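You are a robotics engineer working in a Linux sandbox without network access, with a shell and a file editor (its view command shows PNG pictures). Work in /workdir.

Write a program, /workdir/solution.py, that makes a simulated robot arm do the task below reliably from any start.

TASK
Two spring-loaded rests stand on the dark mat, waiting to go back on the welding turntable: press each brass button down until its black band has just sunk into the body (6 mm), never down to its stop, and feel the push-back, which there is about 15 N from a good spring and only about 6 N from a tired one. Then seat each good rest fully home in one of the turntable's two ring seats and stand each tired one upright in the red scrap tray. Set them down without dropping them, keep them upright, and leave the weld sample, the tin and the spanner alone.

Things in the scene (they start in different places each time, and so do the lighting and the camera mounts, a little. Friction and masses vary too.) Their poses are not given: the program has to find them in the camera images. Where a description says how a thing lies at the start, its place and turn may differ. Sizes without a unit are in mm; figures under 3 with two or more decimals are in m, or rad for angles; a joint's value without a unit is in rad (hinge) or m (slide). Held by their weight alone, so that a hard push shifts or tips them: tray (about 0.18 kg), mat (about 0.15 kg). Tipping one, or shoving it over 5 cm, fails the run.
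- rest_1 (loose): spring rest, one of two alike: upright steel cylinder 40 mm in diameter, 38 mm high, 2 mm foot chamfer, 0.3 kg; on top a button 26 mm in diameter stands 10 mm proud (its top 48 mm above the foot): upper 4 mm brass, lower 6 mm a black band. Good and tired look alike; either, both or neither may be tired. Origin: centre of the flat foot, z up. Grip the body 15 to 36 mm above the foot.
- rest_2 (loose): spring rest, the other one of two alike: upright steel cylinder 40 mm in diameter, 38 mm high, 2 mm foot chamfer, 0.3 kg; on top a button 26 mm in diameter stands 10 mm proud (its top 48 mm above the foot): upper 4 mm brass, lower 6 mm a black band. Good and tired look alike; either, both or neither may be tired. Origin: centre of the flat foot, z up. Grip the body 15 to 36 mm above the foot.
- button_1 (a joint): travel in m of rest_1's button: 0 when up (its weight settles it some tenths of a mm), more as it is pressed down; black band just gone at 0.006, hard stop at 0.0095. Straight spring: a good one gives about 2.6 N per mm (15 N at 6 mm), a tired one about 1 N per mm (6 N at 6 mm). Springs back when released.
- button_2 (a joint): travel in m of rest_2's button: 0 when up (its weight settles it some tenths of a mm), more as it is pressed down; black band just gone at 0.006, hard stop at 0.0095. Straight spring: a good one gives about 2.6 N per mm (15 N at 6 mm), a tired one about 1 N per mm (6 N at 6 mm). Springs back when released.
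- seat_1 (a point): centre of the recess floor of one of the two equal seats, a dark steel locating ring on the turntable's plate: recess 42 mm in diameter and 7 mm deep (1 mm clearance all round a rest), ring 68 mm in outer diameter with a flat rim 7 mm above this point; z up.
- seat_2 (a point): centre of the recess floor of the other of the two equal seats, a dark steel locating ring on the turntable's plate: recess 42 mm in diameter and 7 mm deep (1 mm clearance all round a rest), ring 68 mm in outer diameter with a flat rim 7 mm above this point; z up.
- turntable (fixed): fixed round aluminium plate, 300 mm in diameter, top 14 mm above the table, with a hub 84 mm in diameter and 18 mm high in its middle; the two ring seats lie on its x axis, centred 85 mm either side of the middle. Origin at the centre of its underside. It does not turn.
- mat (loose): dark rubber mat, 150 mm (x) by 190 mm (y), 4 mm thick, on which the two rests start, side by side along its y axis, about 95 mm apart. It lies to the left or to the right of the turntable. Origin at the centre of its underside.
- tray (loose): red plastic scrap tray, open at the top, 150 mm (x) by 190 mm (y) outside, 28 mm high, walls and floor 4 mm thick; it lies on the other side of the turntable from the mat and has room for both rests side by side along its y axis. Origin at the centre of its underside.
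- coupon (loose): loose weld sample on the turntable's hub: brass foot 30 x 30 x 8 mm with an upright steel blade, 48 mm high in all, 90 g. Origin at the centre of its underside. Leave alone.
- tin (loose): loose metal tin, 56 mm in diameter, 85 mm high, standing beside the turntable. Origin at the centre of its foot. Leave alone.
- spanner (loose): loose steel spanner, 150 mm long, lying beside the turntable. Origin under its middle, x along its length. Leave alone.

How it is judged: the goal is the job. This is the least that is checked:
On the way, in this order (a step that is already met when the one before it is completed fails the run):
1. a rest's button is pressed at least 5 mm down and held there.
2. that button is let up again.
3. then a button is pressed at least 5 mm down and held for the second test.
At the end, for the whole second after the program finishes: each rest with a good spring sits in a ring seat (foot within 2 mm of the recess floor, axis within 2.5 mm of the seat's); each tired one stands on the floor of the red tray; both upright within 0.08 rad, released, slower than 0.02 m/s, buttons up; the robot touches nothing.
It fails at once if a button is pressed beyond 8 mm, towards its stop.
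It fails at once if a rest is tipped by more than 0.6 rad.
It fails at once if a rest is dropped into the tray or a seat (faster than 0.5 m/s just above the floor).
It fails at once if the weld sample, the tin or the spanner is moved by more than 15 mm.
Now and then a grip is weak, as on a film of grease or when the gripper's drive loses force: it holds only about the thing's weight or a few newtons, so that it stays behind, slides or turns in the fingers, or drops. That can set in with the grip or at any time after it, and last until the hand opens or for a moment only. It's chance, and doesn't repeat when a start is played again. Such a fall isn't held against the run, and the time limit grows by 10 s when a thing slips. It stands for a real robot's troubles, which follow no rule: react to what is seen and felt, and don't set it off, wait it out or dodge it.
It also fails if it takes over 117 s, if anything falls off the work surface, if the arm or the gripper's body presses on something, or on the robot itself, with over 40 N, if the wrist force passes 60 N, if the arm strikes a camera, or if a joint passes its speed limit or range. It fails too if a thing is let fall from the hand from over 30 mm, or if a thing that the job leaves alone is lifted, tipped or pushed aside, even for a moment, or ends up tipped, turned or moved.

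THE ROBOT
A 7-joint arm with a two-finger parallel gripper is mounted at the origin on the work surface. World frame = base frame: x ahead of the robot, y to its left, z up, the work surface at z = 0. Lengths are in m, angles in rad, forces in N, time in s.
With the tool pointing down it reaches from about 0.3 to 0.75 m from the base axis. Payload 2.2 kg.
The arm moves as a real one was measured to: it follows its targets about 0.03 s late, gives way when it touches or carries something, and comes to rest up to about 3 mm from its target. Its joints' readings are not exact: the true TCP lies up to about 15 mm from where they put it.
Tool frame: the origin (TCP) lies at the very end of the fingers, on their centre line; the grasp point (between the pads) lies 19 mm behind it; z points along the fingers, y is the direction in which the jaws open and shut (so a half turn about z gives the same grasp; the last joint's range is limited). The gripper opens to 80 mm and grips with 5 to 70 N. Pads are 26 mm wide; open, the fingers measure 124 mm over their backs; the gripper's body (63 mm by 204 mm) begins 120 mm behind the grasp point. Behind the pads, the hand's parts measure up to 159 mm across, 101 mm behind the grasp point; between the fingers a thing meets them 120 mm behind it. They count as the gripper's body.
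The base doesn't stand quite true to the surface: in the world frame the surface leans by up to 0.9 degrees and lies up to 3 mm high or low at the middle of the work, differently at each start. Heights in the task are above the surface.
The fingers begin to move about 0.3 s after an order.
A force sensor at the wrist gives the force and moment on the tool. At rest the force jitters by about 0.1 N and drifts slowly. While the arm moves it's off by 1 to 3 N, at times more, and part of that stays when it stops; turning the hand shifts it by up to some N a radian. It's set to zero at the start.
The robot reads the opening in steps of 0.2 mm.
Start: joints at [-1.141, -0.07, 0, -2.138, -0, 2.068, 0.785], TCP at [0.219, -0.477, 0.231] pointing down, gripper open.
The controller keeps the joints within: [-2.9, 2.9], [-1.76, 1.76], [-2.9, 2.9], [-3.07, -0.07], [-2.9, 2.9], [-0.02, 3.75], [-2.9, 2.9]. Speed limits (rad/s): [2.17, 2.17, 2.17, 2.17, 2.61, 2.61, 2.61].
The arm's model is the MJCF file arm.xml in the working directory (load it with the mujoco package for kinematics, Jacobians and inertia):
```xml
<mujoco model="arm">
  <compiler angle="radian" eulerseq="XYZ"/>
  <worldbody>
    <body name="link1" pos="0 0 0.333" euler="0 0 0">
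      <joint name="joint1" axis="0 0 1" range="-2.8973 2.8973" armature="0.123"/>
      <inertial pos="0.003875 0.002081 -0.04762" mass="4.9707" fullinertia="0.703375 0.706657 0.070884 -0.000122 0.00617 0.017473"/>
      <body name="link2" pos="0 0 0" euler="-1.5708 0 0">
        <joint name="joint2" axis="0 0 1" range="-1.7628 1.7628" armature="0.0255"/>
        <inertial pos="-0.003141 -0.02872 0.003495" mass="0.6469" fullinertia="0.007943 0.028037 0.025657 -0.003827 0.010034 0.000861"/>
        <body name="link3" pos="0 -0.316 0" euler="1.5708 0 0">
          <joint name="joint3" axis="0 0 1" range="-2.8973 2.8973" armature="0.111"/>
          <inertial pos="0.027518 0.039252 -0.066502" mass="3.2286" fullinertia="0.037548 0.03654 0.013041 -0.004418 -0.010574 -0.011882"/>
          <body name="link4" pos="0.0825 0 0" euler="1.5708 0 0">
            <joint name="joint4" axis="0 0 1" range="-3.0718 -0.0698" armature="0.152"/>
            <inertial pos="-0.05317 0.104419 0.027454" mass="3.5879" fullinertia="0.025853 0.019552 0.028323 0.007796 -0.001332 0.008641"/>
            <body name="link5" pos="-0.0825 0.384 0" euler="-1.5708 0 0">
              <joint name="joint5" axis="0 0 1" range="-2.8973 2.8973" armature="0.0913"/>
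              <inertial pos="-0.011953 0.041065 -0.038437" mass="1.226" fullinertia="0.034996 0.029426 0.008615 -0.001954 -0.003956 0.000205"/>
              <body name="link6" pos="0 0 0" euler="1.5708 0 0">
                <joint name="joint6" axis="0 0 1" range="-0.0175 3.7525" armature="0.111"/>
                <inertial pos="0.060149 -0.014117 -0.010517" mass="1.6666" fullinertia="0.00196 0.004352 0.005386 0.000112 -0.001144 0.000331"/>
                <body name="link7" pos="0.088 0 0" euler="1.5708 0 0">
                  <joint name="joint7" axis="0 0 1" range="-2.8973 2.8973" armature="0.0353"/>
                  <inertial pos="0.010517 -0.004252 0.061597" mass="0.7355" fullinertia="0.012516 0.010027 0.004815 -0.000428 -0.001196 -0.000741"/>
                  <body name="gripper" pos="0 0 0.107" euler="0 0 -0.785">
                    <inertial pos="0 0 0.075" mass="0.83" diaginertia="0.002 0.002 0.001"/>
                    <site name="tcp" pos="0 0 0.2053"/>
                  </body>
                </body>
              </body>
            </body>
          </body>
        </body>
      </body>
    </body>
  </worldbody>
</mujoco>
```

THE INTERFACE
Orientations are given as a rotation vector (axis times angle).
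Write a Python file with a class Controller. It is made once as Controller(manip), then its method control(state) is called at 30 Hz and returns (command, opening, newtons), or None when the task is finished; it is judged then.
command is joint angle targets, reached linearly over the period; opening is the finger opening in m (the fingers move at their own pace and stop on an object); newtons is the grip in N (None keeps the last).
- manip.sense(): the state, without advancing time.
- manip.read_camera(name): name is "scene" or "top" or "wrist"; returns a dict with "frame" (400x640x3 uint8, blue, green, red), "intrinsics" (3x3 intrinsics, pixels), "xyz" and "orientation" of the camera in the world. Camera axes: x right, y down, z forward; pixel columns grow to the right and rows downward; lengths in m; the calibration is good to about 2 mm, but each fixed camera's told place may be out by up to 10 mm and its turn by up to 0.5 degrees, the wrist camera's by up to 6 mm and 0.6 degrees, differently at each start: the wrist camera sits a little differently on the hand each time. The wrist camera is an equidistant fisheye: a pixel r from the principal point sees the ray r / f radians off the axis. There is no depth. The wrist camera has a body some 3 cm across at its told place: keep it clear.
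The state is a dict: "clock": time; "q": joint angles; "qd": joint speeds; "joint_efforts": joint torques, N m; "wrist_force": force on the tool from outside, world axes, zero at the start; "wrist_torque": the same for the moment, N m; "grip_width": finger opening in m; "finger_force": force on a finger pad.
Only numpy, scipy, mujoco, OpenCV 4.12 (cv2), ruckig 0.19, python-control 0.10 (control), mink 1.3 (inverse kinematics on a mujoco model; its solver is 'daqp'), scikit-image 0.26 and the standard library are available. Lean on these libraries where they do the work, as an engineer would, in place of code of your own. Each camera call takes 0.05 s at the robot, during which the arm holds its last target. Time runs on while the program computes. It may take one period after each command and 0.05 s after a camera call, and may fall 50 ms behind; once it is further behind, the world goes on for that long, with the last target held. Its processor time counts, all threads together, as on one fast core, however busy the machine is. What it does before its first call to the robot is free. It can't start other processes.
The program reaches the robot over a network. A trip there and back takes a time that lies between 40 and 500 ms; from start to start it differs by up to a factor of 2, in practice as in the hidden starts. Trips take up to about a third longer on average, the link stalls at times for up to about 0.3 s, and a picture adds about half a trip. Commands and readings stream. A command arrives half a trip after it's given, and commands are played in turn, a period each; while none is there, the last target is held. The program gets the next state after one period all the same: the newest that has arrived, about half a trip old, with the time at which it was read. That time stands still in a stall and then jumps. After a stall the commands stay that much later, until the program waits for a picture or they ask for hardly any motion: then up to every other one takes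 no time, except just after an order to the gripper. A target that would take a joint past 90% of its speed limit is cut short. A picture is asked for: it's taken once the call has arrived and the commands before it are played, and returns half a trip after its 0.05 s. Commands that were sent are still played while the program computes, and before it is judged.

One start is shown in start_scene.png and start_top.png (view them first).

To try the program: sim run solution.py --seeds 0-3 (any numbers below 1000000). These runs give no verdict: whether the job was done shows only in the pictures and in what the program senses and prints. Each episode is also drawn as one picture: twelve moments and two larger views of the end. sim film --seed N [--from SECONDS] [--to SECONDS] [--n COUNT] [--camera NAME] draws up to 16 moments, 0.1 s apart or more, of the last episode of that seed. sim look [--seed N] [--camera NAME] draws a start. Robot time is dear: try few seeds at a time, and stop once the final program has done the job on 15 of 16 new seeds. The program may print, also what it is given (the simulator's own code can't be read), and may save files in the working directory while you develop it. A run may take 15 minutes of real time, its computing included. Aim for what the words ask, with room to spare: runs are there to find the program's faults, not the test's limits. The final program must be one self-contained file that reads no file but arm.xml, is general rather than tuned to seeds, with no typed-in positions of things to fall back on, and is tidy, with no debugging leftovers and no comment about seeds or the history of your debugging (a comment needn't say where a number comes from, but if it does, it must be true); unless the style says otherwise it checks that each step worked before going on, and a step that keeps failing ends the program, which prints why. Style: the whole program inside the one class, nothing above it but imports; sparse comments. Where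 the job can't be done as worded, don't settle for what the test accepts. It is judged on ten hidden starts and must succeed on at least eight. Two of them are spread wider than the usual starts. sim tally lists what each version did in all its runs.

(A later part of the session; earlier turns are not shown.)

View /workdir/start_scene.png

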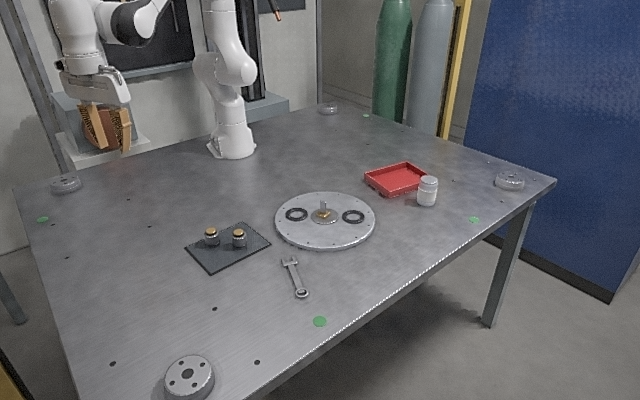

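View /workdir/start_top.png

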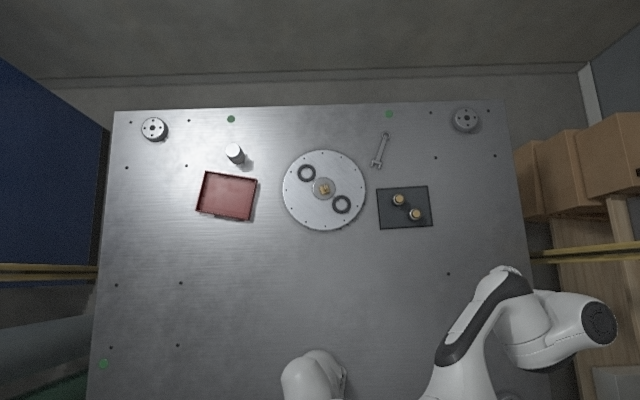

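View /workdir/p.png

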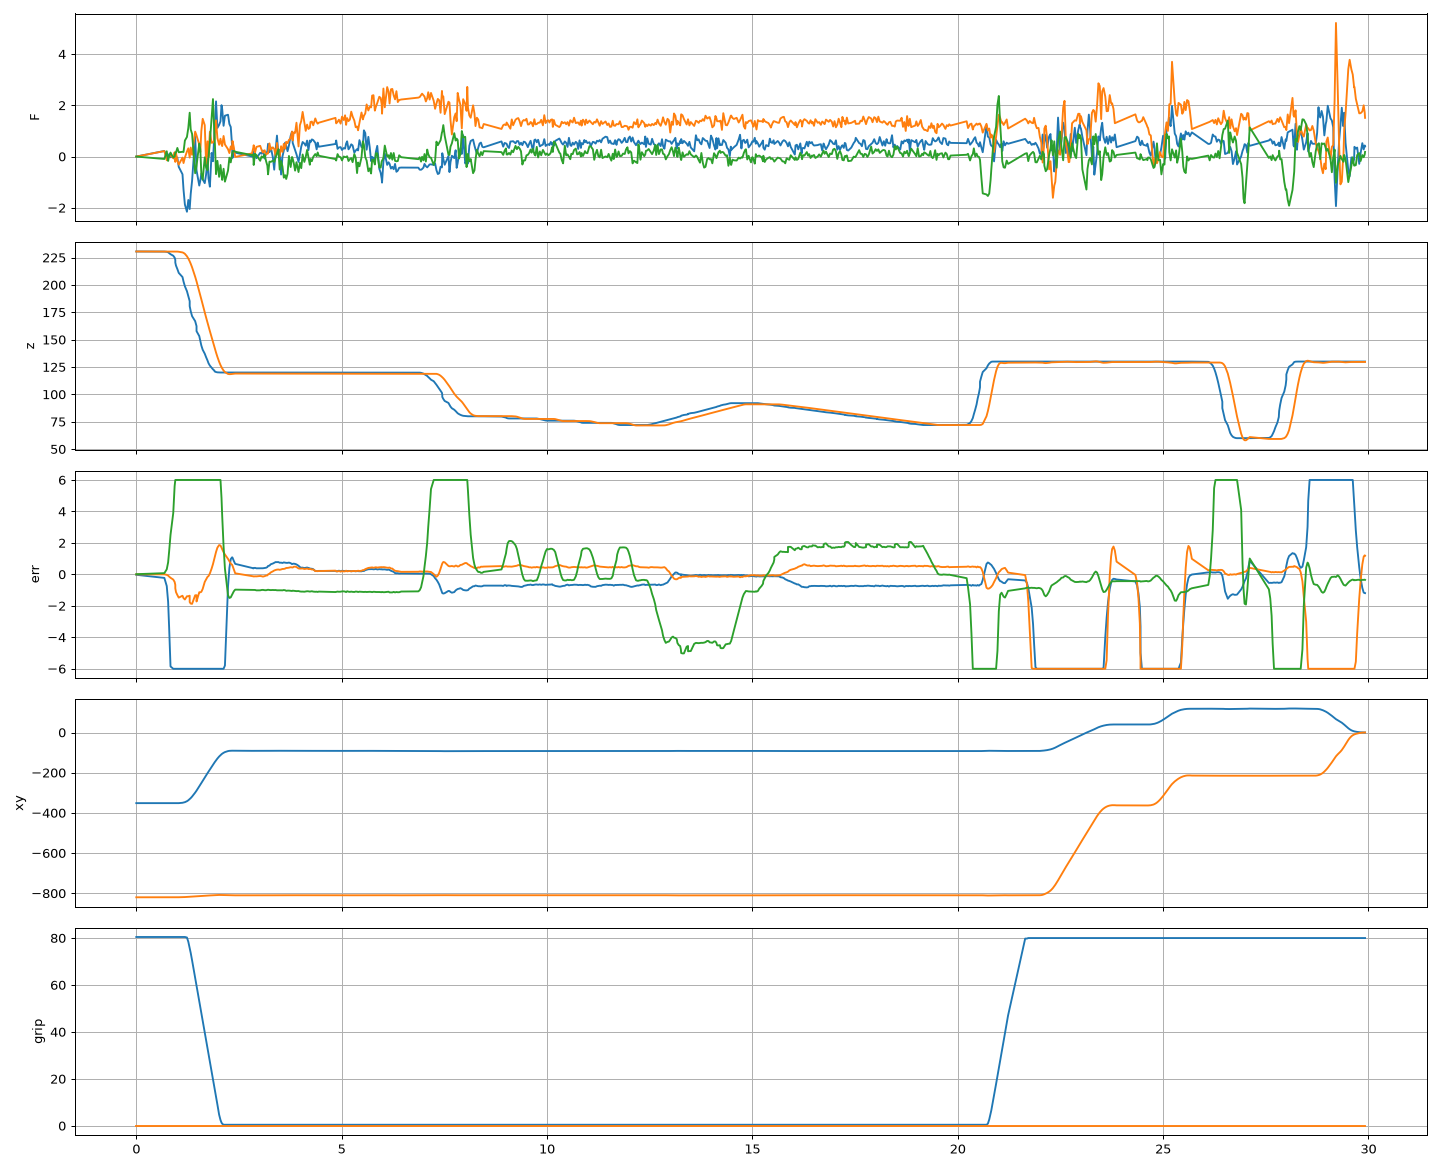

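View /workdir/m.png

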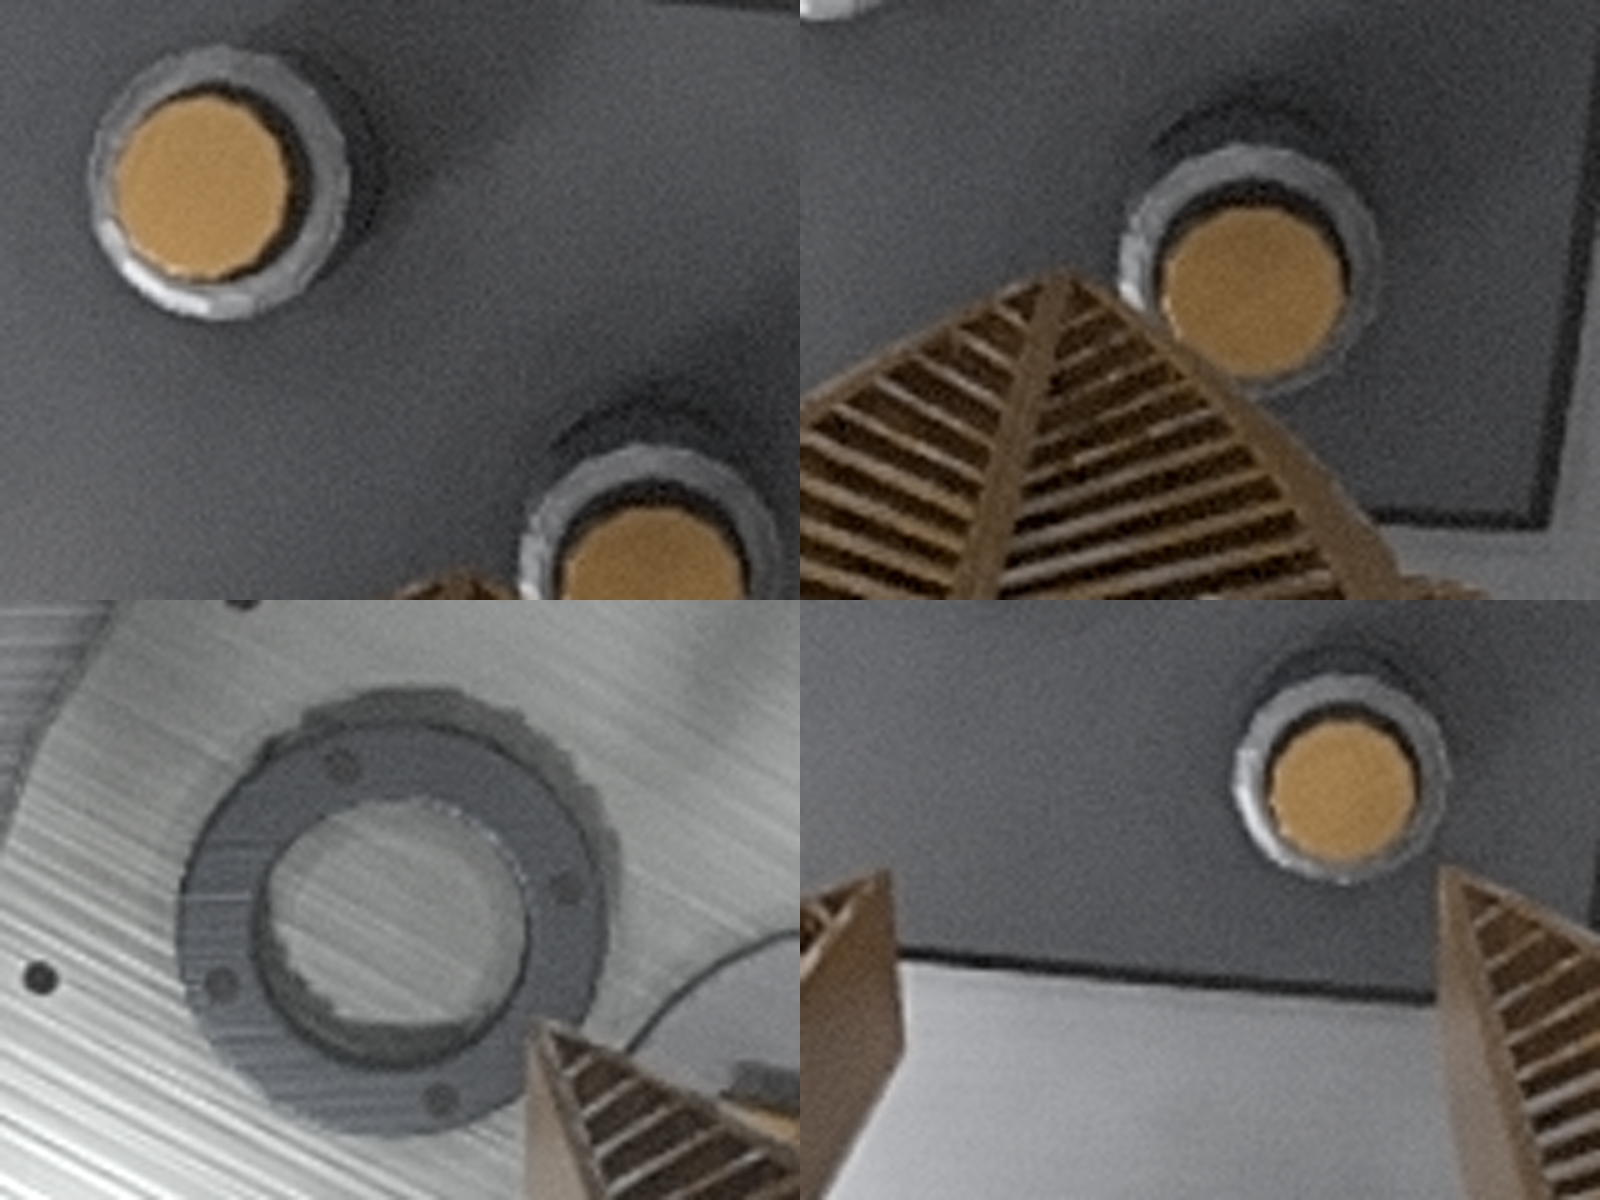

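```bash
cd /workdir; cat > solution.py <<'E'
import cv2
import mink
import mujoco
import numpy as np
import ruckig
from scipy.ndimage import gaussian_filter1d
from scipy.optimize import least_squares
from scipy.spatial.transform import Rotation
from skimage.graph import route_through_array


class Controller:
    """Tests two spring rests by feel, then seats the good ones and scraps the tired ones.

    Places are kept in the frame the joint readings give; a rest's place is its button's top.
    The job is a generator that yields once per control period.
    """

    DT = 1 / 30
    UP = np.array([0.0, 0.0, 1.0])
    AREA = (np.array([0.2, -0.66]), np.array([0.9, 0.66]))

    REST_HEIGHT, BUTTON_RADIUS = 0.048, 0.013
    RING_INNER, RING_OUTER, RING_HEIGHT, SEAT_PITCH = 0.021, 0.034, 0.007, 0.170
    PLATE_HEIGHT, MAT_HEIGHT, TRAY_FLOOR, TRAY_HEIGHT = 0.014, 0.004, 0.004, 0.028
    TIN_RADIUS, TIN_HEIGHT = 0.028, 0.085

    PRESS_DEPTH = 0.006
    GOOD_STIFFNESS = 1700.0
    GRIP_DEPTH = 0.035  # fingertips below the button's top
    GRIP_FORCE, JAWS_APART = 50.0, 0.066
    SAFE_HEIGHT = 0.125  # fingertips above the table, clear of everything
    CARRY_HEIGHT = 0.055  # foot above the table, so that a slip is only a short fall

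    class Failure(Exception):
        pass

    class Slip(Exception):
        pass

    def __init__(self, manip):
        self.manip = manip
        self.model = mujoco.MjModel.from_xml_path("arm.xml")
        self.data = mujoco.MjData(self.model)
        self.config = mink.Configuration(self.model)
        self.tcp_task = mink.FrameTask("tcp", "site", 1.0, 1.0)
        self.posture = mink.PostureTask(self.model, cost=[0, 0, 0.05, 0, 0, 0, 0])
        self.posture.set_target(np.zeros(7))
        self.state = manip.sense()
        self.q = np.array(self.state["q"])
        self.goal = self.tcp()
        axes = self.data.site_xmat[0].reshape(3, 3)
        self.yaw = np.arctan2(axes[1, 0], axes[0, 0])
        self.opening = 0.0
        self.holding = False
        self.mount_error = np.zeros(6)
        self.job = self.run()

    def control(self, state):
        self.state = state
        try:
            next(self.job)
        except StopIteration:
            return None
        except self.Failure as reason:
            print(f"Stopped: {reason}")
            return None
        return self.q, self.opening, self.GRIP_FORCE

    # The job

    def run(self):
        self.survey()
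        yield from self.calibrate()
        good = []
        for i in range(2):
            good.append((yield from self.test_spring(i)))
        yield from self.inspect_turntable(sum(good))
        seats, spots = self.free_seats, self.tray_spots()
        for i in range(2):
            yield from self.deliver(i, (seats if good[i] else spots).pop(0), good[i])
        yield from self.rise()
        print("Done.")

    def survey(self):
        """Rough places of the seats, rests and tray from a fixed camera."""
        for name in ("top", "scene", "top"):
            view = self.picture(name)
            rings = self.peaks(view, "ring", *self.AREA, self.PLATE_HEIGHT + self.RING_HEIGHT, 5)
            self.seats = self.best_pair(rings, self.SEAT_PITCH - 0.015, self.SEAT_PITCH + 0.015)
            if self.seats is None:
                continue
            buttons = self.peaks(view, "button", *self.AREA, self.MAT_HEIGHT + self.REST_HEIGHT, 8)
            buttons = [b for b in buttons if self.gap(b[0], self.seats.mean(0)) > 0.16]
            self.rests = self.best_pair(buttons, 0.055, 0.15)
            self.tray = self.find_tray(view)
            if self.rests is not None and self.tray is not None:
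                self.overview = view
                return
        raise self.Failure("the seats, the rests and the tray were not all found")

    def calibrate(self):
        """Fit the wrist camera's mount and both buttons to views taken with the hand turned."""
        middle = self.rests.mean(0)
        heading = np.arctan2(middle[1], middle[0])
        sightings = []
        for turn, height in ((-1.2, 0.10), (0.0, 0.17), (1.2, 0.10), (0.0, 0.08)):
            yaw = heading + turn
            yield from self.move(middle - 0.05 * self.forward(yaw) + height * self.UP, yaw)
            view = yield from self.look()
            if not sightings:
                self.match_rests(view)
            for i in range(2):
                seen = self.find(view, "button", self.rests[i], 0.025)
                if seen is not None:
                    sightings.append((view, i, self.project(view, seen)))
        if min(sum(s[1] == i for s in sightings) for i in range(2)) < 3:
            raise self.Failure("the wrist camera did not see both buttons often enough")

        def misfit(x):
            self.mount_error, tops = x[:6], x[6:].reshape(2, 3)
            errors = [(self.project(view, tops[i]) - pixel) / 0.3 for view, i, pixel in sightings]
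            return np.concatenate(errors + [x[:3] / 0.003, x[3:6] / 0.005])

        fit = least_squares(misfit, np.r_[np.zeros(6), self.rests.ravel()], loss="soft_l1", x_scale=0.003)
        self.mount_error, self.rests = fit.x[:6], fit.x[6:].reshape(2, 3)
        self.note("calib", self.mount_error * 1e3, self.rests, fit.fun)

    def match_rests(self, view):
        """Carry the fixed camera's estimate of the rests over to the arm's frame."""
        middle = self.rests.mean(0)
        found = self.peaks(view, "button", middle[:2] - 0.11, middle[:2] + 0.11, middle[2], 5)
        spacing = self.gap(*self.rests)
        pair = self.best_pair(found, spacing - 0.015, spacing + 0.015)
        if pair is None:
            raise self.Failure("the wrist camera does not see the two rests")
        self.rests = pair

    def test_spring(self, i):
        """Press a button with the shut fingertips; True if its spring is good."""
        top = self.rests[i]
        margin = 0.012 if i == 0 else 0.006
        yield from self.move(top + max(margin, 0.02) * self.UP)
        yield from self.move(top + margin * self.UP, speed=0.05)
        view = yield from self.look()
        zero = yield from self.mean_wrench()
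        samples = []

        def push():
            force = self.state["wrist_force"][2] - zero[2]
            samples.append((self.tcp()[2], force))
            return force

        if not (yield from self.creep(top - 0.012 * self.UP, lambda: push() > 1.2, 0.006, 0.0025)):
            raise self.Failure(f"button {i + 1} was not felt")
        for _ in range(7):
            yield from self.look()
            for _ in range(6):
                yield
                push()
            z, force = np.array(samples).T
            loaded = force > 0.7
            slope, offset = np.polyfit(z[loaded], force[loaded], 1)
            stiffness = np.clip(-slope, 700, 3300)
            contact = np.mean(z[loaded] + force[loaded] / stiffness)
            depth = contact - z[-4:].mean()
            self.note("press", -slope, depth * 1e3, force[-4:].mean(), (self.goal - self.tcp()) * 1e3)
            if abs(depth - self.PRESS_DEPTH - 0.0001) < 0.0003:
                break
            step = np.clip(self.PRESS_DEPTH + 0.0002 - depth, -0.002, 0.003)
            for _ in self.move(self.goal - step * self.UP, speed=0.008):
                yield
                push()
        else:
            yield from self.move(self.goal + 0.03 * self.UP, speed=0.05)
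            raise self.Failure(f"button {i + 1} could not be held at its test depth")
        held = yield from self.mean_wrench(0.8)
        yield from self.move(np.r_[self.goal[:2], contact + 0.02], speed=0.06)
        good = -slope > self.GOOD_STIFFNESS
        print(f"Rest {i + 1}: {held[2] - zero[2]:.1f} N at {depth * 1e3:.1f} mm, {'good' if good else 'tired'}.")
        self.note("dz", (contact - top[2]) * 1e3)
        if i == 0:
            # Turning the hand cannot show how high the camera sits on it; this touch does.
            self.mount_error[:3] += view["turn"].T @ self.UP * (contact - top[2])
            self.rests[:, 2] += contact - top[2]
        self.rests[i, 2] = contact
        return good

    def inspect_turntable(self, needed):
        """Measure the seats with the wrist camera, and find the tin."""
        self.levels = [self.rests.mean(0) - (self.MAT_HEIGHT + self.REST_HEIGHT) * self.UP]
        rough = self.seats.mean(0)
        self.seats = np.array(sorted(self.seats, key=lambda s: -self.gap(s, self.levels[0])))
        along = self.seats[0] - self.seats[1]
        self.seat_yaw = (np.arctan2(along[1], along[0]) + np.pi / 2) % np.pi - np.pi / 2
        yield from self.rise()
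        views = []
        for k in (1, 0):
            spot = self.seats[k] - 0.07 * self.forward(self.seat_yaw)
            yield from self.move(self.over(spot, self.SAFE_HEIGHT), self.seat_yaw)
            views.append((yield from self.look()))
            seen = self.find(views[-1], "ring", self.seats[k], 0.045)
            if seen is None:
                raise self.Failure("the wrist camera does not see a seat")
            self.seats += seen - self.seats[k]
        for k in range(2):
            self.seats[k] = self.triangulate(views, "ring", self.seats[k])
        self.hub = self.seats.mean(0)
        self.levels.append(self.hub - (self.PLATE_HEIGHT + self.RING_HEIGHT) * self.UP)
        shift = (self.hub - rough) * [1, 1, 0]
        self.tray[0] += shift
        self.overview["xyz"] = self.overview["xyz"] + self.hub - rough
        self.tin = self.find_tin(views + [self.overview])
        self.note("tin", self.tin, "shift", shift)
        for k in range(needed):
            yield from self.move(self.over(self.seats[k], self.SAFE_HEIGHT))
            yield from self.move(self.seats[k] + 0.04 * self.UP)
            close = yield from self.look()
            before = self.seats[k].copy()
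            self.seats[k] = self.triangulate([views[1 - k], close], "ring", self.seats[k])
            self.note("seat", self.seats[k], (self.seats[k] - before) * 1e3)
            yield from self.rise()
        self.free_seats = [seat - self.RING_HEIGHT * self.UP for seat in self.seats]

    def tray_spots(self):
        centre, along = self.tray
        spots = [self.over(centre + side * 0.038 * along, self.TRAY_FLOOR) for side in (-1, 1)]
        return sorted(spots, key=lambda s: -self.gap(s, self.hub))

    def deliver(self, i, floor, seated):
        """Bring rest i to stand on the given floor point, picking it up again if need be."""
        for _ in range(5):
            try:
                yield from self.pick(i)
                yield from self.carry(i, floor, seated)
                yield from self.set_down(i, floor, seated)
            except self.Slip as slip:
                print(f"Rest {i + 1} {slip}.")
                yield from self.recover(i)
            if (yield from self.in_place(i, floor, seated)):
                print(f"Rest {i + 1} stands in {'its seat' if seated else 'the tray'}.")
                return
        raise self.Failure(f"rest {i + 1} could not be put in its place")

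    def pick(self, i):
        top = self.rests[i]
        yaw = self.free_yaw(i, top)
        self.opening = self.JAWS_APART
        yield from self.rise()
        yield from self.move(self.over(top, self.SAFE_HEIGHT), yaw)
        yield from self.move(top + 0.015 * self.UP)
        view = yield from self.look()
        seen = self.find(view, "button", top, 0.02)
        if seen is None:
            raise self.Failure(f"rest {i + 1} is not where it was seen last")
        self.note("pick", (seen - top) * 1e3)
        top = self.rests[i] = seen
        trim = self.goal - self.tcp()
        zero = self.state["wrist_force"][2]
        yield from self.move(top + trim + 0.005 * self.UP, speed=0.1)
        yield from self.move(top + trim - self.GRIP_DEPTH * self.UP, speed=0.06)
        self.opening = 0.0
        yield from self.until(lambda: self.state["finger_force"] > 0.6 * self.GRIP_FORCE, 2.0)
        view = yield from self.look()
        self.note("grip", self.state["grip_width"], self.state["finger_force"])
        self.grasped = self.find(view, "button", top, 0.012)
        if self.grasped is None or abs(self.state["grip_width"] - 0.04) > 0.005:
            raise self.Slip("was not gripped")
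        self.rests[i] = self.grasped
        self.grasped = self.to_hand(self.grasped - self.tcp())
        self.holding = True
        yield from self.move(self.goal + 0.012 * self.UP, speed=0.06)
        _, slide = yield from self.in_hand()
        if slide > 0.003:
            yield from self.lower(self.goal - 0.015 * self.UP)
            raise self.Slip("slid as it was lifted")

    def in_hand(self):
        """The held rest's foot relative to the fingertips, and how far it has slid."""
        view = yield from self.look()
        tcp = self.tcp()
        expected = tcp + self.from_hand(self.grasped)
        seen = self.find(view, "button", expected, 0.016)
        if seen is None:
            raise self.Slip("is no longer seen in the hand")
        # The circle's apparent size gives its true distance along the line of sight.
        eye = self.camera(view)[0]
        sized = eye + (seen - eye) / self.last_scale
        self.note("inhand", self.to_hand(seen - expected) * 1e3, self.to_hand(sized - expected) * 1e3, self.grasped * 1e3)
        if self.gap(seen, expected) < 0.0008:
            return seen - tcp - self.REST_HEIGHT * self.UP, 0.0
        return sized - tcp - self.REST_HEIGHT * self.UP, np.linalg.norm(sized - expected)

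    def carry(self, i, floor, seated):
        foot = self.from_hand(self.grasped)[2] - self.REST_HEIGHT
        route, clear = self.route(i, self.goal, floor)
        height = (self.CARRY_HEIGHT if clear else self.SAFE_HEIGHT) - foot
        path = np.array([self.over(p, height) for p in route])
        self.note("route clear", clear)
        yield from self.move(path[0], speed=0.15)
        yield from self.follow(path, self.seat_yaw if seated else self.free_yaw(i, floor), 0.25, 0.6)

    def set_down(self, i, floor, seated):
        foot, slide = yield from self.in_hand()
        self.rests[i] = floor + self.REST_HEIGHT * self.UP
        aim = floor - foot
        trim = self.goal - self.tcp()
        yield from self.move(aim + trim + 0.013 * self.UP, speed=0.08)
        for _ in range(5):
            wrench = yield from self.lower(aim - 0.012 * self.UP)
            short = self.tcp()[2] - aim[2]
            self.note("down", short * 1e3, (self.tcp() - aim) * 1e3, wrench)
            if not seated or short < 0.003 or wrench is None:
                break
            # On the rim, the moment about the foot tells on which side it bears.
            lever = self.tcp() + foot - self.sensor()
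            moment = wrench[3:] - np.cross(lever, wrench[:3])
            side = np.array([-moment[1], moment[0], 0.0])
            self.note("side", side / wrench[2] * 1e3)
            aim[:2] = (self.tcp() - 0.0025 * side / np.linalg.norm(side))[:2]
            yield from self.move(self.goal + 0.005 * self.UP, speed=0.05)
            yield from self.move(np.r_[aim[:2] + trim[:2], self.goal[2]], speed=0.05)
        yield from self.release()

    def lower(self, target):
        """Lower the held rest until it bears; returns the contact wrench, None if there is none."""
        yield from self.look()
        zero = yield from self.mean_wrench()

        def felt():
            return self.state["wrist_force"] - zero[:3]

        if not (yield from self.creep(target, lambda: felt()[2] > 6.0, 0.008, 0.0025, felt)):
            return None
        yield from self.look()
        return (yield from self.mean_wrench()) - zero

    def release(self):
        self.holding = False
        self.opening = self.JAWS_APART
        if not (yield from self.until(lambda: self.state["grip_width"] > self.JAWS_APART - 0.004, 3.0)):
            raise self.Failure("the gripper does not open")
        yield from self.move(self.goal + 0.05 * self.UP, speed=0.15)

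    def recover(self, i):
        """Let go, then find the rest again."""
        if self.holding:
            self.rests[i] = self.over(self.tcp(), self.MAT_HEIGHT + self.REST_HEIGHT)
        yield from self.release()
        yield from self.rise()
        views = []
        for back in (0.07, 0.0):
            yield from self.move(self.over(self.rests[i] - back * self.forward(self.yaw), self.SAFE_HEIGHT))
            views.append((yield from self.look()))
        here = self.rests[i]
        found = self.peaks(views[0], "button", here[:2] - 0.14, here[:2] + 0.14, here[2], 5)
        for spot, _ in sorted(found, key=lambda f: self.gap(f[0], here)):
            if min(self.gap(spot, self.hub), self.gap(spot, self.rests[1 - i])) > 0.033:
                if self.find(views[0], "button", spot, 0.01) is not None:
                    self.rests[i] = self.triangulate(views, "button", spot)
                    return
        raise self.Failure(f"rest {i + 1} was lost and is not seen standing nearby")

    def in_place(self, i, floor, seated):
        if self.gap(self.rests[i], floor) > 0.03:
            return False
        views = [(yield from self.look())]
        yield from self.rise()
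        yield from self.move(self.over(floor - 0.07 * self.forward(self.yaw), self.SAFE_HEIGHT))
        views.append((yield from self.look()))
        self.rests[i] = self.triangulate(views, "button", self.rests[i])
        error = self.rests[i] - floor - self.REST_HEIGHT * self.UP
        self.note("check", error * 1e3)
        if seated:
            return np.linalg.norm(error[:2]) < 0.003 and error[2] < 0.004
        return np.linalg.norm(error[:2]) < 0.02 and error[2] < 0.012

    # Room to move

    def over(self, point, height):
        """The point at a height above the table, whose slope is taken from the measured levels."""
        first, last = self.levels[0], self.levels[-1]
        run = (last - first)[:2]
        share = np.clip((point[:2] - first[:2]) @ run / max(run @ run, 1e-6), -0.5, 2.5)
        return np.r_[point[:2], first[2] + share * (last[2] - first[2]) + height]

    def clearance(self, i, points):
        """Distance of points from the tall things other than rest i."""
        things = ((self.hub, 0.03), (self.tin, self.TIN_RADIUS), (self.rests[1 - i], 0.02))
        return np.min([np.linalg.norm(points[..., :2] - c[:2], axis=-1) - r for c, r in things], axis=0)

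    def free_yaw(self, i, point):
        """The hand's turn, nearest the natural one, that leaves the fingers room."""
        turns = np.linspace(-1.2, 1.2, 17)
        yaws = np.arctan2(point[1], point[0]) + turns
        jaws = 0.05 * np.c_[-np.sin(yaws), np.cos(yaws)]
        room = np.minimum(self.clearance(i, point[:2] + jaws), self.clearance(i, point[:2] - jaws))
        return yaws[np.argmax(np.minimum(room, 0.05) - 0.005 * abs(turns))]

    def route(self, i, start, end):
        """A smooth way round the tall things, and whether it clears them."""
        cell = 0.008
        grid = self.grid(*self.AREA, cell)
        reach = np.linalg.norm(grid, axis=-1)
        cost = 1 + 100 * np.exp(-np.clip(self.clearance(i, grid) - 0.03, 0, 1) / 0.012)
        cost += 100 * ((reach < 0.33) | (reach > 0.77))
        ends = [tuple(np.round((p[:2] - self.AREA[0]) / cell).astype(int)) for p in (start, end)]
        cells = np.array(route_through_array(cost, *ends)[0])
        path = np.vstack([start[:2], self.AREA[0] + cell * cells[1:-1], end[:2]])
        padded = np.pad(path, ((16, 16), (0, 0)), "reflect", reflect_type="odd")
        path = gaussian_filter1d(padded, 3.5, axis=0)[16:-16]
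        room = self.clearance(i, path)
        return path, room.min() > min(0.05, room[0] - 0.003, room[-1] - 0.003)

    # Motion

    def tcp(self):
        self.data.qpos[:] = self.state["q"]
        mujoco.mj_kinematics(self.model, self.data)
        return self.data.site_xpos[0].copy()

    def sensor(self):
        self.tcp()
        return self.data.body("gripper").xpos.copy()

    def aim(self, position, yaw):
        self.goal, self.yaw = np.array(position), yaw
        turn = mink.SO3.from_z_radians(yaw) @ mink.SO3.from_x_radians(np.pi)
        self.tcp_task.set_target(mink.SE3.from_rotation_and_translation(turn, self.goal))
        self.config.update(self.q)
        for _ in range(2):
            step = mink.solve_ik(self.config, [self.tcp_task, self.posture], 1.0, "daqp", 1e-8)
            self.config.integrate_inplace(step, 1.0)
        self.q = self.config.q

    def move(self, target, yaw=None, speed=0.4):
        yield from self.follow(np.array([self.goal, target]), self.yaw if yaw is None else yaw, speed, 1.0)

    def rise(self):
        above = self.over(self.goal, self.SAFE_HEIGHT)
        if above[2] > self.goal[2] + 0.002:
            yield from self.move(above)

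    def follow(self, path, yaw, speed, acceleration):
        """Run along a path while turning the hand; brakes if the held rest is lost."""
        poses = np.c_[path, np.linspace(self.yaw, yaw, len(path))]
        steps = np.linalg.norm(np.diff(poses, axis=0) * [1, 1, 1, 0.25], axis=1)
        marks = np.r_[0, np.cumsum(steps + 1e-9)]
        planner, now, then = ruckig.Ruckig(1, self.DT), ruckig.InputParameter(1), ruckig.OutputParameter(1)
        now.target_position = [marks[-1]]
        now.max_velocity, now.max_acceleration, now.max_jerk = [speed], [acceleration], [5 * acceleration]
        lost_at, result = None, ruckig.Result.Working
        while result == ruckig.Result.Working:
            if self.lost() and lost_at is None:
                lost_at = self.tcp()
                now.control_interface = ruckig.ControlInterface.Velocity
            result = planner.update(now, then)
            then.pass_to_input(now)
            pose = [np.interp(then.new_position[0], marks, column) for column in poses.T]
            self.aim(pose[:3], pose[3])
            yield
        if lost_at is not None:
            raise self.Slip("fell from the hand")

    def creep(self, target, touched, speed, lead, felt=None):
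        """Sink over the target until touched(), never far ahead of where the arm is known to be."""
        sag = self.tcp()[2] - self.goal[2]
        for _ in range(round(12 / self.DT)):
            if touched():
                return True
            here, goal = self.tcp(), self.goal.copy()
            if here[2] < target[2]:
                break
            if here[2] - sag - goal[2] < lead:
                goal[2] -= speed * self.DT
            sideways = np.zeros(2) if felt is None else felt()[:2]
            if np.linalg.norm(sideways) > 1.5:
                goal[:2] += np.clip(0.0004 * sideways, -0.003, 0.003) * self.DT
                target = here * [1, 1, 0] + target[2] * self.UP
            else:
                goal[:2] += 1.0 * (target - here)[:2] * self.DT
            self.aim(goal, self.yaw)
            yield
        return False

    def lost(self):
        return self.holding and self.state["grip_width"] < 0.033

    def until(self, condition, seconds):
        for _ in range(round(seconds / self.DT)):
            if condition():
                return True
            yield
        return False

    def mean_wrench(self, seconds=0.2):
        readings = []
        for _ in range(round(seconds / self.DT)):
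            yield
            readings.append(np.r_[self.state["wrist_force"], self.state["wrist_torque"]])
        return np.mean(readings, axis=0)

    def forward(self, yaw):
        return np.array([np.cos(yaw), np.sin(yaw), 0.0])

    def from_hand(self, vector):
        return Rotation.from_euler("z", self.yaw).apply(vector)

    def to_hand(self, vector):
        return Rotation.from_euler("z", -self.yaw).apply(vector)

    def gap(self, a, b):
        return np.linalg.norm(a[:2] - b[:2])

    # Vision

    def look(self):
        """A wrist picture of the arm at rest; waiting for it also brings the state up to date."""
        for _ in range(6):
            yield
        view = self.picture("wrist")
        self.state = self.manip.sense()
        return view

    def picture(self, name):
        view = dict(self.manip.read_camera(name))
        blue, green, red = cv2.split(view["frame"].astype(np.float32))
        view["wrist"] = name == "wrist"
        view["turn"] = Rotation.from_rotvec(view["orientation"]).as_matrix()
        view["light"] = np.log((blue + green + red) / 3 + 10)
        view["brass"] = (np.minimum(red, green) - blue) / 100
        view["red"] = (red - np.maximum(green, blue)) / (red + 20)
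        return view

    def camera(self, view):
        error = self.mount_error * view["wrist"]
        return view["xyz"] + view["turn"] @ error[:3], view["turn"] @ cv2.Rodrigues(error[3:])[0]

    def project(self, view, points):
        eye, turn = self.camera(view)
        local = (points - eye) @ turn
        if view["wrist"]:
            off_axis = np.linalg.norm(local[..., :2], axis=-1, keepdims=True) + 1e-12
            flat = local[..., :2] / off_axis * np.arctan2(off_axis, local[..., 2:])
        else:
            flat = local[..., :2] / np.maximum(local[..., 2:], 1e-3)
        return flat * np.diag(view["intrinsics"])[:2] + view["intrinsics"][:2, 2]

    def sample(self, view, channel, points):
        pixels = self.project(view, points).astype(np.float32)
        return cv2.remap(view[channel], pixels, None, cv2.INTER_LINEAR, borderMode=cv2.BORDER_REPLICATE)

    def grid(self, low, high, cell):
        return np.dstack(np.meshgrid(*(np.arange(a, b, cell) for a, b in zip(low, high)), indexing="ij"))

    def plane(self, low, high, z, cell=0.002):
        return np.pad(self.grid(low, high, cell), ((0, 0), (0, 0), (0, 1)), constant_values=z)

    def peaks(self, view, kind, low, high, z, count):
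        """The likeliest places of rings or buttons on a level plane, with their scores."""
        points = self.plane(low - 0.046, high + 0.046, z)
        image = self.sample(view, "light" if kind == "ring" else "brass", points)
        radius = 2 * np.hypot(*np.mgrid[-22:23, -22:23])

        def band(inner_mm, outer_mm):
            mask = ((radius >= inner_mm) & (radius < outer_mm)).astype(np.float32)
            return cv2.filter2D(image, -1, mask / mask.sum())

        if kind == "ring":
            score = np.minimum(band(0, 16), band(38, 44)) - band(23, 32)
        else:
            score = np.minimum(band(0, 7), band(7, 12)) - band(15, 20)
        score, points = score[23:-23, 23:-23].copy(), points[23:-23, 23:-23]
        found = []
        for _ in range(count):
            _, best, _, (column, row) = cv2.minMaxLoc(score)
            if best > 0.05:
                found.append((points[row, column], best))
            cv2.circle(score, (column, row), 14, 0, -1)
        return found

    def best_pair(self, found, nearest, farthest):
        pairs = [(min(a[1], b[1]), a[0], b[0]) for k, a in enumerate(found) for b in found[:k]
                 if nearest < self.gap(a[0], b[0]) < farthest]
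        return np.array(max(pairs, key=lambda p: p[0])[1:]) if pairs else None

    def find(self, view, kind, guess, spread):
        """Where the line of sight to a ring's or button's centre meets the level of the guess."""
        for spot, _ in self.peaks(view, kind, guess[:2] - spread, guess[:2] + spread, guess[2], 2):
            centre = self.fit_outline(view, kind, spot)
            if centre is not None:
                return centre
        return None

    def fit_outline(self, view, kind, centre):
        """Fit the known circles to the edges near them; None if too few edges agree."""
        angles = np.linspace(0, 2 * np.pi, 72, endpoint=False)
        outward = np.c_[np.cos(angles), np.sin(angles), 0 * angles]
        if kind == "ring":
            channel, wall, circles = "light", self.RING_HEIGHT, ((self.RING_OUTER, 1), (self.RING_INNER, -1))
        else:
            channel, wall, circles = "brass", 0.0, ((self.BUTTON_RADIUS, -1),)
        pitch, half = 0.0002, 40
        offsets = pitch * np.arange(-half, half + 1)
        facing = outward @ (self.camera(view)[0] - centre)
        edges, design = [], []
        for radius, sign in circles:
            # Where a ring's wall faces the camera, its outline runs along the wall's foot.
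            drop = wall * (sign * (facing - radius) > 0)
            base = centre - drop[:, None] * self.UP
            profile = self.sample(view, channel, base[:, None] + outward[:, None] * (radius + offsets)[:, None])
            edges.append(sign * gaussian_filter1d(profile, 2.0, axis=1, order=1))
            design.append(np.c_[outward[:, :2], np.full(len(angles), radius)])
        edges, design = np.vstack(edges), np.vstack(design)
        rows = np.arange(len(edges))
        shifts, sizes = np.arange(-0.0035, 0.0036, 0.0005), np.arange(-0.12, 0.121, 0.015)
        trials = np.stack(np.meshgrid(shifts, shifts, sizes), -1).reshape(-1, 3)
        columns = np.clip(np.rint(trials @ design.T / pitch).astype(int) + half, 0, 2 * half)
        fit = trials[np.tanh(edges / 0.04)[rows, columns].sum(1).argmax()]
        for _ in range(3):
            near = np.exp(-0.5 * ((offsets - (design @ fit)[:, None]) / 0.0006) ** 2)
            weights = near * np.clip(edges, 0, None) ** 2 + 1e-12
            measured = weights @ offsets / weights.sum(1)
            sharp = (edges * near).max(1) > 0.008
            if sharp.mean() < 0.55:
                return None
            fit = least_squares(lambda x: (design @ x - measured)[sharp] / 0.0002, fit, loss="cauchy",
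                                jac=lambda x: design[sharp] / 0.0002, x_scale="jac").x
        self.last_scale = 1 + fit[2]
        self.note("fit", kind, fit * [1e3, 1e3, 1], sharp.mean(), (abs(design @ fit - measured) < 0.0003)[sharp].mean())
        return centre + np.r_[fit[:2], 0]

    def triangulate(self, views, kind, guess):
        seen = [self.find(view, kind, guess, 0.025) for view in views]
        if any(spot is None for spot in seen):
            raise self.Failure(f"a {kind} could not be made out by the wrist camera")
        pixels = [self.project(view, spot) for view, spot in zip(views, seen)]

        def misfit(point):
            return np.concatenate([self.project(view, point) - pixel for view, pixel in zip(views, pixels)])

        fit = least_squares(misfit, guess, x_scale=0.001)
        self.note("tri", kind, fit.x, fit.fun)
        return fit.x

    def find_tray(self, view):
        """The tray's centre and the direction of its long side."""
        points = self.plane(*self.AREA, self.TRAY_HEIGHT)
        mask = cv2.morphologyEx((self.sample(view, "red", points) > 0.15).astype(np.uint8),
                                cv2.MORPH_CLOSE, np.ones((5, 5), np.uint8))
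        outlines = cv2.findContours(mask, cv2.RETR_EXTERNAL, cv2.CHAIN_APPROX_SIMPLE)[0]
        for outline in sorted(outlines, key=cv2.contourArea, reverse=True):
            box = cv2.boxPoints(cv2.minAreaRect(outline))[:, ::-1] * 0.002 + self.AREA[0]
            short, long = sorted(np.diff(box[:3], axis=0), key=np.linalg.norm)
            if abs(np.linalg.norm(short) - 0.15) < 0.025 and abs(np.linalg.norm(long) - 0.19) < 0.025:
                return [np.r_[box.mean(0), 0], np.r_[long / np.linalg.norm(long), 0]]
        return None

    def find_tin(self, views):
        """The place beside the turntable where all views show a circle the size of the tin's lid."""
        points = self.plane(self.hub[:2] - 0.42, self.hub[:2] + 0.42, self.over(self.hub, self.TIN_HEIGHT)[2])
        rows, columns = np.mgrid[-18:19, -18:19]
        rim = np.exp(-0.5 * (np.hypot(rows, columns) - self.TIN_RADIUS / 0.002) ** 2)
        twice = 2 * np.arctan2(rows, columns)
        score = 0
        for view in views:
            image = cv2.GaussianBlur(self.sample(view, "light", points), None, 1.0)
            down, across = np.gradient(image)
            norm = down ** 2 + across ** 2 + 0.01 ** 2
            aligned = (cv2.filter2D((across ** 2 - down ** 2) / norm, -1, rim * np.cos(twice))
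                       + cv2.filter2D(2 * across * down / norm, -1, rim * np.sin(twice))) / rim.sum()
            score = score + cv2.dilate(aligned, np.ones((5, 5), np.uint8))
        for centre, radius in ((self.hub, 0.17), (self.rests[0], 0.045), (self.rests[1], 0.045)):
            score[np.linalg.norm(points[..., :2] - centre[:2], axis=-1) < radius] = 0
        self.tin_score = score
        return points[np.unravel_index(score.argmax(), score.shape)]

    def note(self, *a):
        pass
E
cat > devtail.py <<'E'

import pickle
_Base = Controller
class Controller(_Base):
    def __init__(s, m):
        np.set_printoptions(precision=3, suppress=True, linewidth=200)
        s.L=[]; s.P=[]; s.N=[]; s.tag='x'
        super().__init__(m)
    def note(s,*a):
        txt=' '.join(f'{x:.3f}' if isinstance(x,float) else str(x) for x in a)
        s.N.append(f"{s.state['clock']:.1f} P{len(s.P)-1} {txt}")
        if a[0] not in ('fit','tri'): print(s.N[-1])
    def picture(s,name):
        v=super().picture(name)
        if not s.P: s.tag='%d_%d'%(v['xyz'][0]*1e4,abs(v['xyz'][1])*1e4)
        s.P.append({k:v[k] for k in ('frame','intrinsics','xyz','orientation')}|dict(name=name,tag='%.1f'%s.state['clock'],state=s.manip.sense(),mount=s.mount_error.copy()))
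        return v
    def save(s):
        ex={k:getattr(s,k,None) for k in ('hub','tin','rests','seats','tray','levels','tin_score')}
        pickle.dump((s.L,s.P,s.N,ex),open(f'd/r_{s.tag}.pkl','wb')); print('file',f'd/r_{s.tag}.pkl')
    def control(s,st):
        try: r=super().control(st)
        except Exception:
            s.save(); raise
        s.L.append((st,s.goal.copy(),s.tcp(),s.opening))
        if r is None or (st['clock']>115 and not hasattr(s,'sv')): s.sv=1; s.save()
        return r
E
cat > go.sh <<'E'
cat solution.py devtail.py > dev.py; sim run dev.py --seeds $1
E
cat > off.py <<'E'
import pickle,numpy as np,cv2,glob
from solution import Controller
np.set_printoptions(precision=3,suppress=True,linewidth=200)
class M:
    def __init__(s,st): s.st=st
    def sense(s): return s.st
    def read_camera(s,n): return s.v
def mk(st):
    m=M(st); c=Controller(m)
    def view(v,name='wrist'):
        m.v=v; return c.picture(v.get('name',name))
    return c,m,view
E
cat > t1.py <<'E'
from off import *
import time
for f in sorted(glob.glob('d/p0*')):
    D=pickle.load(open(f,'rb')); c,m,view=mk(D['st'])
    for n in('top','scene'):
        m.v=D[n]
        try: c.survey(); print(n,c.seats.ravel(),c.rests.ravel(),c.tray)
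        except c.Failure as e: print(n,e)
L,P=pickle.load(open('d/p1_3295.pkl','rb')); c.note=print
for i in range(2,8):
    v=view(P[i]); 
    for g in ([.4782,-.4668,.052],[.5353,-.4045,.052]): t=time.time();print(i,c.find(v,'button',np.array(g),.04),time.time()-t)
for i in range(8,12):
    v=view(P[i]); 
    for g in ([.61,-.02,.021],[.688,.128,.021]): print(i,c.find(v,'ring',np.array(g),.045))
E
python t1.py
```

```text
top [0.642 0.002 0.021 0.546 0.142 0.021] [ 0.57  -0.384  0.052  0.616 -0.29   0.052] [array([0.55 , 0.405, 0.   ]), array([0.177, 0.984, 0.   ])]
scene the seats, the rests and the tray were not all found
top [ 0.688  0.128  0.021  0.61  -0.02   0.021] [ 0.48  -0.468  0.052  0.536 -0.404  0.052] [array([0.569, 0.343, 0.   ]), array([-0.02,  1.  ,  0.  ])]
scene the seats, the rests and the tray were not all found
top [ 0.69   0.016  0.021  0.522 -0.018  0.021] [ 0.566 -0.244  0.052  0.544 -0.358  0.052] [array([0.458, 0.381, 0.   ]), array([0., 1., 0.])]
scene the seats, the rests and the tray were not all found
fit button [ 0.039  0.57  -0.043] 1.0 1.0
2 [ 0.48  -0.486  0.052] 0.009534835815429688
fit button [ 0.058 -0.049 -0.044] 1.0 1.0
2 [ 0.537 -0.425  0.052] 0.00812983512878418
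fit button [-0.591  0.09  -0.031] 1.0 1.0
3 [ 0.476 -0.487  0.052] 0.007858514785766602
fit button [-0.504 -0.43  -0.056] 1.0 1.0
3 [ 0.533 -0.425  0.052] 0.00758051872253418
fit button [-0.998 -0.363 -0.03 ] 0.6111111111111112 1.0
4 [ 0.473 -0.491  0.052] 0.007812023162841797
fit button [-0.938 -0.4   -0.056] 1.0 1.0
4 [ 0.53  -0.429  0.052] 0.00777888298034668
fit button [-0.415  0.415 -0.031] 1.0 1.0
5 [ 0.476 -0.486  0.052] 0.007862329483032227
fit button [-0.379 -0.394 -0.058] 1.0 1.0
5 [ 0.533 -0.425  0.052] 0.007776021957397461
fit button [-0.136  0.421 -0.042] 0.9444444444444444 1.0
6 [ 0.476 -0.486  0.052] 0.008251428604125977
fit button [-0.138 -0.388 -0.05 ] 1.0 1.0
6 [ 0.533 -0.425  0.052] 0.008222103118896484
fit button [-0.976  0.053 -0.031] 1.0 1.0
7 [ 0.475 -0.487  0.052] 0.007671833038330078
fit button [-0.549 -0.46  -0.048] 1.0 1.0
7 [ 0.533 -0.425  0.052] 0.007336139678955078
fit ring [-4.201  1.407 -0.028] 0.9444444444444444 0.7426470588235294
8 [ 0.613 -0.04   0.021]
fit ring [-1.129  2.722 -0.052] 0.9444444444444444 0.6102941176470589
8 [0.694 0.106 0.021]
fit ring [-4.182  0.466 -0.027] 0.8541666666666666 0.7398373983739838
9 [ 0.615 -0.039  0.021]
fit ring [-4.385  1.358 -0.043] 0.9375 0.6148148148148148
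9 [0.697 0.108 0.021]
fit ring [-2.554  1.983 -0.003] 0.8055555555555556 0.6293103448275862
10 [ 0.614 -0.037  0.021]
fit ring [-4.42  -0.064 -0.046] 0.8888888888888888 0.5703125
10 [0.697 0.109 0.021]
fit ring [-2.575 -2.633 -0.031] 0.9375 0.6296296296296297
11 [ 0.614 -0.038  0.021]
fit ring [ 0.244 -4.639 -0.048] 0.9513888888888888 0.6423357664233577
11 [0.695 0.112 0.021]
```

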